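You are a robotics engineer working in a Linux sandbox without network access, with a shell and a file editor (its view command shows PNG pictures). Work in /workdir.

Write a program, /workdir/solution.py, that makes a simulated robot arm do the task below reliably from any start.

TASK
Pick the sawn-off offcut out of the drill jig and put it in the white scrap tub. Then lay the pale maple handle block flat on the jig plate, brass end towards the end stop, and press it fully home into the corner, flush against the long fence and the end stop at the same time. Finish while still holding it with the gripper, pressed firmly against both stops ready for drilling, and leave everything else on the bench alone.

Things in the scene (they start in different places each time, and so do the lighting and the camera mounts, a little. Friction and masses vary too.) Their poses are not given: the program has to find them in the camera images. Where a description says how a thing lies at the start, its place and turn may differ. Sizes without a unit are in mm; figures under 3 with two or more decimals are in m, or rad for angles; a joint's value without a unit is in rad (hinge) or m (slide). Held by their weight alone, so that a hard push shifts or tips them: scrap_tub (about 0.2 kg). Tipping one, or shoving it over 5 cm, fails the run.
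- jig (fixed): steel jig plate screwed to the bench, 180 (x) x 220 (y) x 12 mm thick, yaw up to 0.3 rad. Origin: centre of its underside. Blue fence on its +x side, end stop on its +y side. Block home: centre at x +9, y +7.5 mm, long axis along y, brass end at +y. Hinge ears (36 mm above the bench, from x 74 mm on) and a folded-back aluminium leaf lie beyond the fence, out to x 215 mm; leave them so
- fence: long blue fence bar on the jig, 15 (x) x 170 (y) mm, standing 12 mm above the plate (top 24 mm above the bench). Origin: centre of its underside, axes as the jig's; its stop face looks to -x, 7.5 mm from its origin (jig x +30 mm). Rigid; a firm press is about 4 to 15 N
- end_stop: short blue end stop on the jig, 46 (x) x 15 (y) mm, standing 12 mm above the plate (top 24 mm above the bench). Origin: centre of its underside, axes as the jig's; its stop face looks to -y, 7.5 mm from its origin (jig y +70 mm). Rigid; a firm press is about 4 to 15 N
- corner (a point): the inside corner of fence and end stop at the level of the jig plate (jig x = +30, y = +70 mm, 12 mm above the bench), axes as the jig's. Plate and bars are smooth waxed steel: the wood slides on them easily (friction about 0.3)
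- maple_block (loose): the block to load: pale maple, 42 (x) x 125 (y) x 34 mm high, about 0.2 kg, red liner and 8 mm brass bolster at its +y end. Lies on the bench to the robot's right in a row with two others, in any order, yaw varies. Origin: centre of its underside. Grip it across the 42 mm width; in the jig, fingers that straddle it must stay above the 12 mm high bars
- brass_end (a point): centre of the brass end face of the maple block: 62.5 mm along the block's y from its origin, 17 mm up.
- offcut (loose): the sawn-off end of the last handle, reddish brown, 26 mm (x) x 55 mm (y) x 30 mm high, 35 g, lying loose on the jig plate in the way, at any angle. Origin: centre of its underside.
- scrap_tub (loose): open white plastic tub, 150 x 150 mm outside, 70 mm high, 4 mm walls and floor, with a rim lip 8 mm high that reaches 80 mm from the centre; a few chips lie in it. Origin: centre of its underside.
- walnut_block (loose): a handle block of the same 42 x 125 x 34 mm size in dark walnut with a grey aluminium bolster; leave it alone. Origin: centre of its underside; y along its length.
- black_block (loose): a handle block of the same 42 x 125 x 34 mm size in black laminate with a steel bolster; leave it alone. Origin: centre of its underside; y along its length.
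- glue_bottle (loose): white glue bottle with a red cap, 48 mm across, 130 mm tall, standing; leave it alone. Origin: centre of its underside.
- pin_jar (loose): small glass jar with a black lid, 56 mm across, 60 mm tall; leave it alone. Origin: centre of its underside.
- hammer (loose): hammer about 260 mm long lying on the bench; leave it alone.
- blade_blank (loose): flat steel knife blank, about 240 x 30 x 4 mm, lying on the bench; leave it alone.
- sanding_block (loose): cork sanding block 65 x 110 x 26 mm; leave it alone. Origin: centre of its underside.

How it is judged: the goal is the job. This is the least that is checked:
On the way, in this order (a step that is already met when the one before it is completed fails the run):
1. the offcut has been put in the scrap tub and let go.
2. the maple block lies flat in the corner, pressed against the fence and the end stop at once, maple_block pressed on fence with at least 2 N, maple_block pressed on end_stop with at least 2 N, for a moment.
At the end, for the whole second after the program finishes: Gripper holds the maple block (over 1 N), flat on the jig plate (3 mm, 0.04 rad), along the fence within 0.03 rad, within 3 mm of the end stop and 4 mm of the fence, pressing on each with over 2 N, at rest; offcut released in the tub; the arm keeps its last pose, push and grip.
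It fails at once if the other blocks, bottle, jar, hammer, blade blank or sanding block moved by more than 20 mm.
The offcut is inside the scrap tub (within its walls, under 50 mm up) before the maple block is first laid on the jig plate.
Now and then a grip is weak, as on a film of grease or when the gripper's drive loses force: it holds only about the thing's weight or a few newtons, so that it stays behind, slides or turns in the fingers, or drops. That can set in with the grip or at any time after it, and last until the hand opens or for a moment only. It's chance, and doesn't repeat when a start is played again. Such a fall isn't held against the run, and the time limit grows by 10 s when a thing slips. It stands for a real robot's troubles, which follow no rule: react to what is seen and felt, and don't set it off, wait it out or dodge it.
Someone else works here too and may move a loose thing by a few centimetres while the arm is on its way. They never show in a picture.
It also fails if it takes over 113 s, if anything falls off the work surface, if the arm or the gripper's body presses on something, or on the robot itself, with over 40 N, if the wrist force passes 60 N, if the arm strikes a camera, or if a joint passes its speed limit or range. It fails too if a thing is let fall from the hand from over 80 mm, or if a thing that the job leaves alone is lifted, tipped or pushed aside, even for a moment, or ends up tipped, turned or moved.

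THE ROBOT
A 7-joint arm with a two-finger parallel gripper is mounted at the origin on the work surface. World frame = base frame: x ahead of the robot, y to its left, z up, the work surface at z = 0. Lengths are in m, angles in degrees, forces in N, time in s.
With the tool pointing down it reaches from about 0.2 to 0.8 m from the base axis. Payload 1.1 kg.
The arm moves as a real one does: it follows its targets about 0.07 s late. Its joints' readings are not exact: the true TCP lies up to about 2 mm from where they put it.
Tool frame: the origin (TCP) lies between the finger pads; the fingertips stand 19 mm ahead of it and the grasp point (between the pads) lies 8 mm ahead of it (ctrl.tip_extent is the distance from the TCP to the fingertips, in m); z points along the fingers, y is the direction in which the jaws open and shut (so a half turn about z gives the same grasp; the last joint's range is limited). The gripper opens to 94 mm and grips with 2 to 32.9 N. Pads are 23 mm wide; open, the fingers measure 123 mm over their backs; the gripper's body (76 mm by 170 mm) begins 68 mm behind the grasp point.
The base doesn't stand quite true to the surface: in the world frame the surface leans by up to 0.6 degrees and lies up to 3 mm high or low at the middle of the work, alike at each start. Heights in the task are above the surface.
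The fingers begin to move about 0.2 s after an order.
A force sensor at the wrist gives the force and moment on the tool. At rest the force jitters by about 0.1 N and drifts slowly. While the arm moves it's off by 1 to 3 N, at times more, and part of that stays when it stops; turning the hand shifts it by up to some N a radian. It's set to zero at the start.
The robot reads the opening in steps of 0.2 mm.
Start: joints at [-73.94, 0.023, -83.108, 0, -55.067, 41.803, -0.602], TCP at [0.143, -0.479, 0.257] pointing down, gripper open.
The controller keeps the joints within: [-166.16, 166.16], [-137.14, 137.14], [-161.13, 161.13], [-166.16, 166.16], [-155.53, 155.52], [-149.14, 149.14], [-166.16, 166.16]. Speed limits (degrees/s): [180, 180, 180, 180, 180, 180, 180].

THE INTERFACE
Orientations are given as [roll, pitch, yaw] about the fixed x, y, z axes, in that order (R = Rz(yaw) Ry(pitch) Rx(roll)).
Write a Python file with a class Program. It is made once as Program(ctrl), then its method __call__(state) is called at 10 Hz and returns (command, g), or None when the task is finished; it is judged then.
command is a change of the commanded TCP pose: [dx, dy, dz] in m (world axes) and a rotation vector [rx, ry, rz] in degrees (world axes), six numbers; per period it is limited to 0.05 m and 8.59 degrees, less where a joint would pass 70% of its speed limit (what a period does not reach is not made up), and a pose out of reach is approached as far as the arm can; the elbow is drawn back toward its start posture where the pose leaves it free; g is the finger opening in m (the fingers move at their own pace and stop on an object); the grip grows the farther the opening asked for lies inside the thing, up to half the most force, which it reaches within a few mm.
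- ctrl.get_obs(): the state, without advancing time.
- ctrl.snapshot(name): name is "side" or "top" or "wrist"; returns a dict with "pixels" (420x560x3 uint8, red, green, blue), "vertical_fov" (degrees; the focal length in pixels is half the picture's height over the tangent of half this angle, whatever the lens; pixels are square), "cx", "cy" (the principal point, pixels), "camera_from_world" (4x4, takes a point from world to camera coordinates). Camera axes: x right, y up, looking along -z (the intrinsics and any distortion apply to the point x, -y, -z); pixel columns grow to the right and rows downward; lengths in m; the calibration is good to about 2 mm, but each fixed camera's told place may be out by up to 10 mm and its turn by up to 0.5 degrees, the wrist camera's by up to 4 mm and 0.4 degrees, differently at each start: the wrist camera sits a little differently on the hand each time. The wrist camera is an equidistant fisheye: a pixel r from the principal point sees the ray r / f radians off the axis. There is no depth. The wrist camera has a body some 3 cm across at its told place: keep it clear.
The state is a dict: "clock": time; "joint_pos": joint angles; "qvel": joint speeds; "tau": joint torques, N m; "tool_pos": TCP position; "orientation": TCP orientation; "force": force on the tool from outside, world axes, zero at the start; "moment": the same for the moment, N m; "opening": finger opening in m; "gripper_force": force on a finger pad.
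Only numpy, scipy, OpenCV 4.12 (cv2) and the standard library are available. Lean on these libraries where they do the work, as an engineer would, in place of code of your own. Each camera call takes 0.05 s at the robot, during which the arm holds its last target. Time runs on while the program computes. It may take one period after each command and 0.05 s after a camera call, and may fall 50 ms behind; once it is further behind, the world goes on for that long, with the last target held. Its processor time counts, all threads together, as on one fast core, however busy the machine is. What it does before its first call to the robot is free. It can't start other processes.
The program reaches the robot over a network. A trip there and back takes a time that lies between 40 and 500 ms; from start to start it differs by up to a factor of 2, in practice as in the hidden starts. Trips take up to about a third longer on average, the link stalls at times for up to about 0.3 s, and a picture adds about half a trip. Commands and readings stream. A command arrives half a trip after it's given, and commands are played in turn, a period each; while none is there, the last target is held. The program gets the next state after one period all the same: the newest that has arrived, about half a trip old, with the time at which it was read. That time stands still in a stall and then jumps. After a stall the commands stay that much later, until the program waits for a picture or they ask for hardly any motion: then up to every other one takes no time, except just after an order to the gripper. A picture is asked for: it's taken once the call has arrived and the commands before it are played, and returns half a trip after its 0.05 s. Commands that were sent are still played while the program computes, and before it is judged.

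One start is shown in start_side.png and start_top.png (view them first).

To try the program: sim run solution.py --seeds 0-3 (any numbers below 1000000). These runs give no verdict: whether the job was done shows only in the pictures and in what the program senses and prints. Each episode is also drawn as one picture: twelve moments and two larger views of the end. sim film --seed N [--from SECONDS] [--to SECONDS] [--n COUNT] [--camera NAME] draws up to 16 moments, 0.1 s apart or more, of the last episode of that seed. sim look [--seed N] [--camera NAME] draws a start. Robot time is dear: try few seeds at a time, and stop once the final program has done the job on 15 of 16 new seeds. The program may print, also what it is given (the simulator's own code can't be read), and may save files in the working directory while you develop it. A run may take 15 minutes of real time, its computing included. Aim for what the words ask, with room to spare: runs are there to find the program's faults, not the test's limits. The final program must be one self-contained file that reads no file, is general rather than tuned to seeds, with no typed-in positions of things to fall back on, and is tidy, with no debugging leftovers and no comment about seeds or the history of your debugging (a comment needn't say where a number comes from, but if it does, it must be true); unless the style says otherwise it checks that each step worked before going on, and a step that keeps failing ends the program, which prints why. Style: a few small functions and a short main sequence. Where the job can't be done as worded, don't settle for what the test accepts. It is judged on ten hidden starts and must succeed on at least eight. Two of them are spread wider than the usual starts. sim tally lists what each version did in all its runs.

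View /workdir/start_side.png

View /workdir/start_top.png

```bash
cd /workdir; ls -la; sim --help; sim run --help; sim look --help; sim film --help; nproc; python3 -V
```

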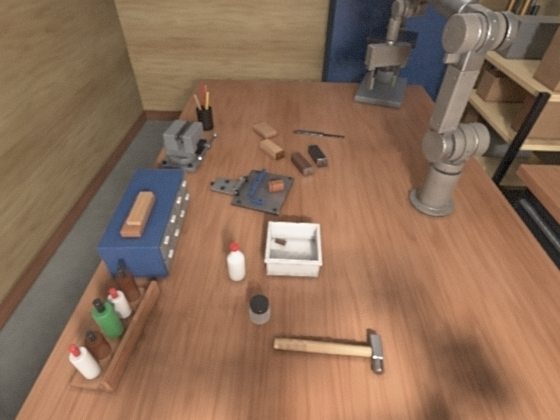

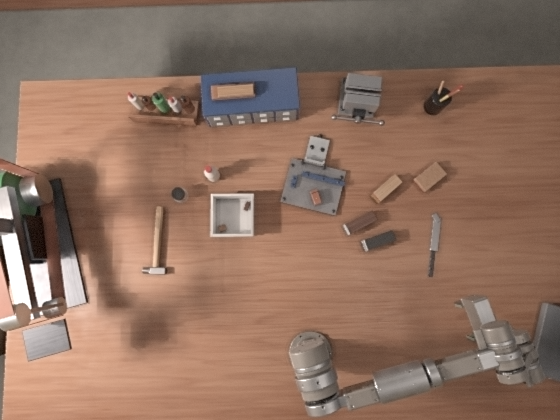

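```text
total 616
drwxr-xr-x  3 agent agent   4096 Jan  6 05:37 .
drwxr-xr-x 23 root  root    4096 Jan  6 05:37 ..
drwxr-xr-x  2 agent agent   4096 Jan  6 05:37 pics
-rw-r--r--  1 agent agent 318442 Jan  1  1970 start_side.png
-rw-r--r--  1 agent agent 296378 Jan  1  1970 start_top.png
usage: sim [-h] {run,look,film,tally} ...

positional arguments:
  {run,look,film,tally}

options:
  -h, --help            show this help message and exit
usage: sim run [-h] [--seeds SEEDS] [--film] program

positional arguments:
  program

options:
  -h, --help     show this help message and exit
  --seeds SEEDS
  --film
usage: sim look [-h] [--seed SEED] [--camera CAMERA]

options:
  -h, --help       show this help message and exit
  --seed SEED
  --camera CAMERA
usage: sim film [-h] [--seed SEED] [--from START] [--to STOP] [--n N]
                [--camera CAMERA]

options:
  -h, --help       show this help message and exit
  --seed SEED
  --from START
  --to STOP
  --n N
  --camera CAMERA
4
Python 3.13.15
```

```bash
cd /workdir; for s in 0 1 2 3; do sim look --seed $s --camera top; done; sim look --seed 0 --camera wrist; sim look --seed 0; ls -la pics; sim tally; python3 -c "import cv2,scipy,numpy;print(cv2.__version__,scipy.__version__,numpy.__version__)"
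```

```text
picture: /workdir/pics/look_1.png
picture: /workdir/pics/look_2.png
picture: /workdir/pics/look_3.png
picture: /workdir/pics/look_4.png
picture: /workdir/pics/look_5.png
picture: /workdir/pics/look_6.png
total 1792
drwxr-xr-x 2 agent agent   4096 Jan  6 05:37 .
drwxr-xr-x 3 agent agent   4096 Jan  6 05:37 ..
-rw-r--r-- 1 agent agent 294452 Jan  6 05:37 look_1.png
-rw-r--r-- 1 agent agent 291279 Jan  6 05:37 look_2.png
-rw-r--r-- 1 agent agent 295788 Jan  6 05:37 look_3.png
-rw-r--r-- 1 agent agent 291636 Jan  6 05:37 look_4.png
-rw-r--r-- 1 agent agent 320580 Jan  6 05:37 look_5.png
-rw-r--r-- 1 agent agent 318030 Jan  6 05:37 look_6.png
no runs yet
4.12.0 1.16.1 2.3.5
```

```bash
cd /workdir; python3 -c "
import cv2,numpy as np
I=[cv2.imread(f'pics/look_{i}.png') for i in range(1,7)]
print([i.shape for i in I])
cv2.imwrite('m.png',np.vstack([np.hstack(I[:3]),np.hstack(I[3:])]))"
```

View /workdir/m.png

```text
[(420, 560, 3), (420, 560, 3), (420, 560, 3), (420, 560, 3), (420, 560, 3), (420, 560, 3)]
```

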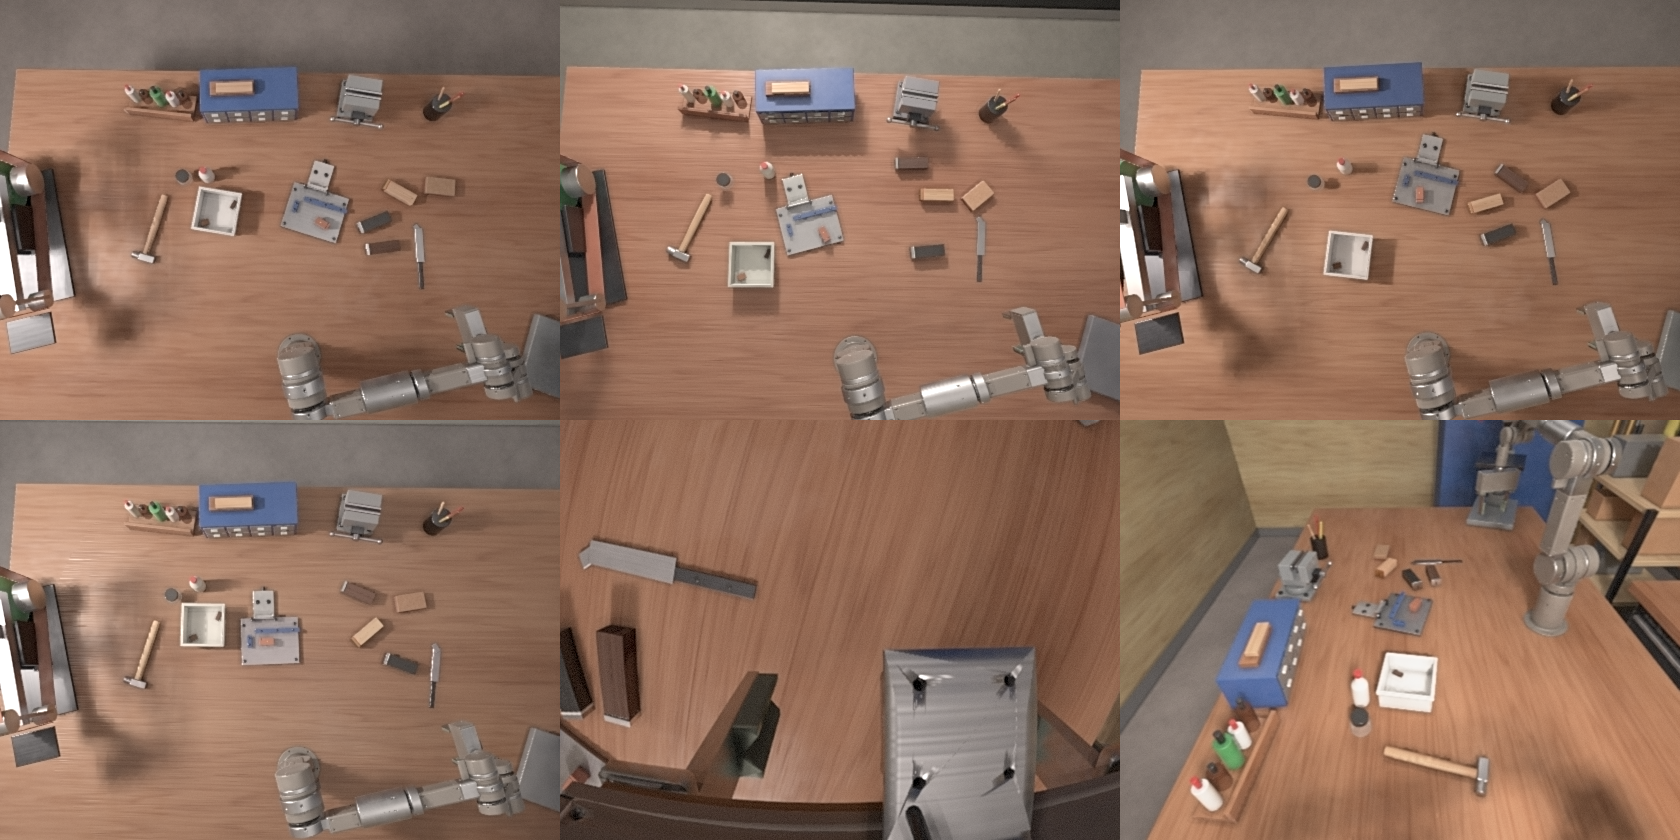

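```bash
cd /workdir; mkdir -p d; cat > probe.py <<'E'
import numpy as np, pickle, time
from scipy.spatial.transform import Rotation as Rot
np.set_printoptions(precision=4,suppress=True,linewidth=150)
class Program:
    def __init__(s,ctrl):
        s.c=ctrl; s.g=s.main(); s.d=[]
    def __call__(s,st):
        s.st=st
        return next(s.g,None)
    def snap(s,n):
        a=s.c.snapshot(n); o=s.c.get_obs(); s.d.append((n,a,o)); 
        print(n,{k:v for k,v in a.items() if k not in('pixels','camera_from_world')},o['clock']); print(np.linalg.inv(a['camera_from_world']))
        if n=='wrist':
            T=np.eye(4);T[:3,:3]=Rot.from_euler('xyz',o['orientation'],degrees=True).as_matrix();T[:3,3]=o['tool_pos']
            print('in tool',np.linalg.inv(T)@np.linalg.inv(a['camera_from_world']))
    def main(s):
        print(s.st, s.c.tip_extent,[a for a in dir(s.c) if a[0]!='_'])
        for n in('top','side','wrist'): s.snap(n)
        p=np.array(s.st['tool_pos']);R=Rot.from_euler('xyz',s.st['orientation'],degrees=True)
        R0=R
        for tgt,yaw in (([0.35,-0.25,0.25],45),([0.42,-0.22,0.2],90),([0.42,0,0.2],90),([0.42,0,0.12],90),([0.4,0.2,0.22],90)):
            Rt=Rot.from_euler('z',yaw,degrees=True)*R0
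            n=15
            d=(np.array(tgt)-p)/n; r=(Rt*R.inv()).as_rotvec(degrees=True)/n
            for i in range(n+8):
                yield (np.r_[d,r] if i<n else np.zeros(6)),0.094
                if i%3==0 or i>n: print(round(s.st['clock'],2),np.array(s.st['tool_pos']),np.array(s.st['orientation']),np.array(s.st['force']))
            p=np.array(tgt);R=Rt
            print(s.st['joint_pos'])
            s.snap('wrist')
        s.snap('top')
        pickle.dump(s.d,open(f'd/probe{int(time.time()*10)%100000}.pkl','wb'))
E
sim run probe.py --seeds 0; ls d
```

```text
seed 0: ran (15.95 s)
  peaks (forces smoothed over 0.04 s; joint_speed as a share of its limit): {'wrist_N': 1.55, 'joint_speed': 0.15}
  printed:
    {'clock': 0.0, 'joint_pos': array([-73.9411,   0.0557, -83.1646,   0.0052, -55.0797,  41.8014,  -0.6003]), 'qvel': array([-0.1229, -0.0573, -0.0759, -0.0196,  0.0088,  0.2279,  0.0249]), 'tau': array([  0.0769, -20.3403,  20.5597,  -0.4141,   1.354 ,  -0.0038,   0.0079]), 'tool_pos': array([ 0.1433, -0.4786,  0.2567]), 'orientation': array([179.9938,  -0.1014, 106.6598]), 'force': array([0., 0., 0.]), 'moment': array([-0.0025, -0.0016, -0.0038]), 'gripper_force': 0.0, 'opening': 0.09405} 0.019 ['PlanningError', 'get_obs', 'snapshot', 'tip_extent']
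    top {'vertical_fov': 54.24339095191779, 'cx': 278.38876188995283, 'cy': 207.41574039210644} 0.25
    [[ 0.0082  0.9934 -0.1146  0.3679]
     [-1.      0.0083  0.0001  0.0831]
     [ 0.001   0.1146  0.9934  1.5768]
     [ 0.      0.      0.      1.    ]]
    side {'vertical_fov': 64.81283670329977, 'cx': 280.1319497696151, 'cy': 207.50164434829523} 0.6
    [[-1.      0.0028  0.005   0.5515]
     [ 0.0019 -0.6584  0.7527  0.9546]
     [ 0.0054  0.7527  0.6583  0.8043]
     [ 0.      0.      0.      1.    ]]
    wrist {'vertical_fov': 61.11213475655866, 'cx': 274.0071476197816, 'cy': 208.4236970441012} 0.95
    [[-0.958   0.2768  0.075   0.1821]
     [-0.2868 -0.925  -0.2491 -0.5407]
     [ 0.0004 -0.2602  0.9656  0.3903]
     [ 0.      0.      0.      1.    ]]
    in tool [[-0.0001 -0.966  -0.2584 -0.0704]
     [-1.     -0.0001  0.0005  0.0194]
     [-0.0005  0.2584 -0.966  -0.1338]
     [ 0.      0.      0.      1.    ]]
    1.05 [ 0.1433 -0.4786  0.2567] [179.9942  -0.1052 106.6629] [-0.0613 -0.114  -0.0454]
    1.35 [ 0.1602 -0.463   0.2607] [-179.9898    0.4724  110.2916] [-0.9658  1.2225 -1.9077]
    1.65 [ 0.2025 -0.4169  0.2601] [-179.9667    0.5449  119.3402] [0.1512 1.0548 0.9604]
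    1.95 [ 0.2444 -0.3712  0.2588] [-179.9501    0.5481  128.33  ] [ 1.1076  0.153  -0.8884]
    2.25 [ 0.2864 -0.3255  0.2575] [-179.9406    0.5492  137.3215] [-0.2063 -0.1127  1.0416]
    2.55 [ 0.3281 -0.2795  0.2563] [-179.9316    0.555   146.3218] [-1.0863 -0.1194 -0.021 ]
    2.65 [ 0.3411 -0.2635  0.2563] [-179.9295    0.5562  149.3252] [-0.4884 -0.2798  0.063 ]
    2.75 [ 0.3496 -0.2521  0.2563] [-179.9323    0.5569  151.3738] [-0.1593  1.2983 -0.9393]
    2.85 [ 0.3502 -0.2512  0.256 ] [-179.9332    0.5078  151.5473] [-1.0893 -0.4293 -0.0272]
    2.95 [ 0.3503 -0.2513  0.2548] [-179.951     0.3857  151.5596] [-0.6665 -0.0374  0.0025]
    3.05 [ 0.3501 -0.2512  0.2534] [-179.9725    0.229   151.5668] [-0.7395 -0.3121  0.106 ]
    3.15 [ 0.3497 -0.2508  0.252 ] [-179.9959    0.0584  151.5723] [-0.6349 -0.2115 -0.6379]
    3.25 [ 0.3495 -0.2507  0.2513] [179.9926  -0.0237 151.5745] [-0.8395 -0.2404 -0.0661]
    [-36.3536 -11.18   -93.617    0.0041 -59.4298  38.1577  -7.9276]
    wrist {'vertical_fov': 61.11213475655866, 'cx': 274.0071476197816, 'cy': 208.4236970441012} 3.6
    [[-0.4751  0.85    0.2277  0.4211]
     [-0.8799 -0.4591 -0.1225 -0.2669]
     [ 0.0004 -0.2585  0.966   0.3847]
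     [ 0.      0.      0.      1.    ]]
    in tool [[ 0.0008 -0.966  -0.2586 -0.0703]
     [-1.     -0.0009  0.0003  0.019 ]
     [-0.0005  0.2586 -0.966  -0.1339]
     [ 0.      0.      0.      1.    ]]
    3.7 [ 0.3503 -0.2502  0.2508] [179.9968   0.0151 151.6825] [-1.2539 -0.066  -0.2499]
    4.0 [ 0.3567 -0.248   0.2469] [-179.9838    0.1016  155.7783] [-2.1318  0.5358 -0.1862]
    4.3 [ 0.3705 -0.2417  0.2362] [-179.9998    0.0172  164.788 ] [-0.926  -0.6412  0.1244]
    4.6 [ 0.3841 -0.2354  0.2254] [179.9631  -0.0641 173.788 ] [-0.9679 -0.0312 -0.0953]
    4.9 [ 0.3969 -0.2287  0.2137] [ 179.8414   -0.2313 -177.2098] [-1.0562 -1.1708  0.2237]
    5.2 [ 0.4091 -0.2217  0.201 ] [ 179.6082   -0.4453 -168.2069] [-1.7124 -1.9404 -1.017 ]
    5.3 [ 0.4137 -0.2197  0.1976] [ 179.5882   -0.4274 -165.207 ] [-0.8359 -1.2761 -0.6587]
    5.4 [ 0.4169 -0.2184  0.1954] [ 179.5634   -0.4302 -163.4598] [-1.7649 -0.2649 -0.9464]
    5.5 [ 0.418  -0.2188  0.1969] [ 179.6852   -0.3091 -163.2964] [-2.0228 -1.2738 -0.1373]
    5.6 [ 0.4191 -0.2194  0.1985] [ 179.8135   -0.18   -163.291 ] [-1.7996 -0.9068  0.013 ]
    5.7 [ 0.4196 -0.2197  0.1992] [ 179.8773   -0.1153 -163.2914] [-1.6959 -1.0574 -0.1432]
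    5.8 [ 0.4199 -0.2198  0.1997] [ 179.9134   -0.0801 -163.2907] [-1.4916 -0.9018 -0.2423]
    5.9 [ 0.4201 -0.2199  0.1999] [ 179.9342   -0.0616 -163.2909] [-1.5165 -1.0359 -0.1203]
    [-28.2735  -3.1516 -92.9354   0.003  -54.6341  35.6723 -44.9826]
    wrist {'vertical_fov': 61.11213475655866, 'cx': 274.0071476197816, 'cy': 208.4236970441012} 6.25
    [[ 0.2876  0.925   0.2483  0.4822]
     [-0.9578  0.2778  0.0742 -0.1813]
     [-0.0004 -0.2592  0.9658  0.3338]
     [ 0.      0.      0.      1.    ]]
    in tool [[-0.0001 -0.966  -0.2585 -0.0704]
     [-1.     -0.0001  0.0004  0.0194]
     [-0.0004  0.2585 -0.966  -0.1337]
     [ 0.      0.      0.      1.    ]]
    6.35 [ 0.4202 -0.22    0.2002] [ 179.9533   -0.0392 -163.2927] [-1.4704 -0.7485 -0.2619]
    6.65 [ 0.4238 -0.2042  0.2038] [-179.6179    0.4169 -163.522 ] [-0.3454 -1.4107 -0.1126]
    6.95 [ 0.421  -0.1564  0.2018] [-179.9071    0.1263 -163.325 ] [-2.0558 -1.016   0.4943]
    7.25 [ 0.421  -0.1122  0.2017] [-179.9193    0.1369 -163.3157] [-1.8457 -0.5071 -1.2481]
    7.55 [ 0.421  -0.0682  0.2017] [-179.9332    0.1445 -163.321 ] [-0.6848 -0.4227 -0.4681]
    7.85 [ 0.4209 -0.0241  0.2017] [-179.949     0.1518 -163.3232] [-0.7722 -0.6872  0.3872]
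    7.95 [ 0.4209 -0.0094  0.2017] [-179.9519    0.1555 -163.3225] [-2.1942 -0.6145  0.3729]
    8.05 [0.4208 0.0006 0.2017] [-179.9637    0.1443 -163.0852] [-1.4914  0.4324 -0.4686]
    8.15 [0.4205 0.0011 0.2015] [-179.9707    0.1112 -163.1349] [-1.5075 -0.836  -0.0396]
    8.25 [0.4204 0.0011 0.2014] [-179.9781    0.0878 -163.142 ] [-1.3882 -0.8954  0.0739]
    8.35 [0.4203 0.0011 0.2013] [-179.9805    0.0754 -163.1419] [-1.5975 -0.9709  0.253 ]
    8.45 [0.4202 0.0011 0.2012] [-179.985     0.0677 -163.1415] [-1.5248 -0.7463  0.2068]
    8.55 [0.4202 0.0011 0.2012] [-179.9855    0.0637 -163.1403] [-1.5408 -0.8084 -0.0108]
    [  -0.5682  -12.2271 -100.5594    0.0053  -58.118    33.4847  -17.4277]
    wrist {'vertical_fov': 61.11213475655866, 'cx': 274.0071476197816, 'cy': 208.4236970441012} 8.9
    [[ 0.2901  0.9248  0.2461  0.4818]
     [-0.957   0.2801  0.0754  0.0401]
     [ 0.0007 -0.2574  0.9663  0.335 ]
     [ 0.      0.      0.      1.    ]]
    in tool [[-0.0015 -0.966  -0.2584 -0.0705]
     [-1.      0.0013  0.0009  0.0201]
     [-0.0005  0.2584 -0.966  -0.1338]
     [ 0.      0.      0.      1.    ]]
    9.0 [0.4202 0.     0.2012] [-179.985     0.0568 -163.2892] [-1.6721 -1.1058  0.2267]
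    9.3 [ 0.4183 -0.0003  0.1948] [ 179.9733   -0.0711 -163.342 ] [-1.8989 -1.2044 -0.421 ]
    9.6 [ 0.4196 -0.0004  0.1778] [ 179.994    -0.0051 -163.3442] [-0.7869 -1.5219  0.9744]
    9.9 [ 0.42   -0.0004  0.1614] [ 179.991    -0.0121 -163.3449] [-2.2593 -0.6224 -0.1429]
    10.2 [ 0.4201 -0.0004  0.1453] [ 179.9936   -0.0012 -163.3429] [-1.8283 -0.4277 -0.5564]
    10.5 [ 0.4201 -0.0004  0.1293] [ 179.995     0.0001 -163.3454] [-1.4307 -0.9483  0.5048]
    10.6 [ 0.4201 -0.0004  0.124 ] [ 179.9956    0.0025 -163.3441] [-1.1422 -1.2113  0.1546]
    10.7 [ 0.4195 -0.0004  0.1201] [ 179.9615   -0.1018 -163.3453] [-1.046  -1.1164  0.0361]
    10.8 [ 0.4196 -0.0004  0.12  ] [ 179.9669   -0.0889 -163.3424] [-1.7225 -1.0376  0.1729]
    10.9 [ 0.4196 -0.0004  0.12  ] [ 179.9683   -0.0833 -163.3451] [-1.5319 -0.7995  0.2873]
    11.0 [ 0.4196 -0.0004  0.12  ] [ 179.9683   -0.0805 -163.3453] [-1.4125 -0.8309  0.0727]
    11.1 [ 0.4196 -0.0004  0.12  ] [ 179.9675   -0.0825 -163.3442] [-1.5298 -0.9968  0.1947]
    11.2 [ 0.4196 -0.0004  0.12  ] [ 179.9703   -0.0823 -163.3445] [-1.5284 -0.8391  0.1444]
    [  -0.7723   -9.1452 -108.0418    0.0037  -54.1117   27.0791  -17.4283]
    wrist {'vertical_fov': 61.11213475655866, 'cx': 274.0071476197816, 'cy': 208.4236970441012} 11.55
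    [[ 0.2867  0.9252  0.2487  0.4817]
     [-0.958   0.2768  0.0745  0.0384]
     [ 0.     -0.2596  0.9657  0.2537]
     [ 0.      0.      0.      1.    ]]
    in tool [[-0.0001 -0.9659 -0.259  -0.0702]
     [-1.     -0.      0.0003  0.0195]
     [-0.0003  0.259  -0.9659 -0.1337]
     [ 0.      0.      0.      1.    ]]
    11.65 [ 0.42   -0.0004  0.12  ] [ 179.9838   -0.036  -163.3437] [-1.5572 -0.755   0.0388]
    11.95 [0.4172 0.0136 0.125 ] [ 179.9156   -0.3011 -163.9334] [ 0.0985 -1.7289 -0.8662]
    12.25 [0.4143 0.0541 0.1459] [ 179.9662   -0.1764 -163.854 ] [-1.6335  0.3572 -0.1365]
    12.55 [0.4108 0.0942 0.1661] [ 179.9841   -0.1549 -163.8489] [-1.8158  0.2307  0.6774]
    12.85 [0.4079 0.1344 0.1898] [ 179.9867    0.3493 -163.8446] [-2.3778 -0.9174  0.2149]
    13.15 [0.4033 0.1759 0.2102] [ 179.9742    0.1868 -163.6474] [-0.6556 -1.467  -0.3715]
    13.25 [0.4016 0.1903 0.2168] [ 179.9786    0.1154 -163.5087] [-1.558  -0.6253 -0.4144]
    13.35 [0.4009 0.2004 0.2214] [ 179.9618    0.1818 -163.2143] [-1.2974 -0.0779  0.7066]
    13.45 [0.4003 0.2009 0.2214] [ 179.9791    0.0947 -163.22  ] [-2.1932 -0.2812  0.3458]
    13.55 [0.4002 0.2008 0.2214] [ 179.9828    0.0679 -163.2257] [-2.0566 -0.6239  0.017 ]
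    13.65 [0.4001 0.2008 0.2214] [ 179.9849    0.0614 -163.2244] [-2.0757 -0.6656 -0.1301]
    13.75 [0.4001 0.2007 0.2213] [ 179.9861    0.052  -163.2211] [-2.0895 -0.7423 -0.0282]
    13.85 [0.4    0.2007 0.2213] [ 179.9873    0.0463 -163.2248] [-1.9702 -0.7418 -0.0395]
    [ 25.9674  -8.1032 -94.731    0.0052 -56.9974  36.3271   9.1925]
    wrist {'vertical_fov': 61.11213475655866, 'cx': 274.0071476197816, 'cy': 208.4236970441012} 14.2
    [[ 0.2887  0.9251  0.2467  0.4617]
     [-0.9574  0.2788  0.0747  0.2395]
     [ 0.0003 -0.2578  0.9662  0.3551]
     [ 0.      0.      0.      1.    ]]
    in tool [[-0.     -0.9661 -0.2583 -0.0704]
     [-1.     -0.0001  0.0005  0.0194]
     [-0.0005  0.2583 -0.9661 -0.1338]
     [ 0.      0.      0.      1.    ]]
    top {'vertical_fov': 54.24339095191779, 'cx': 278.38876188995283, 'cy': 207.41574039210644} 14.55
    [[ 0.0082  0.9934 -0.1146  0.3679]
     [-1.      0.0083  0.0001  0.0831]
     [ 0.001   0.1146  0.9934  1.5768]
     [ 0.      0.      0.      1.    ]]
seed 0 drawn, picture: /workdir/pics/film_1_0.png
1 run
probe39127.pkl
```

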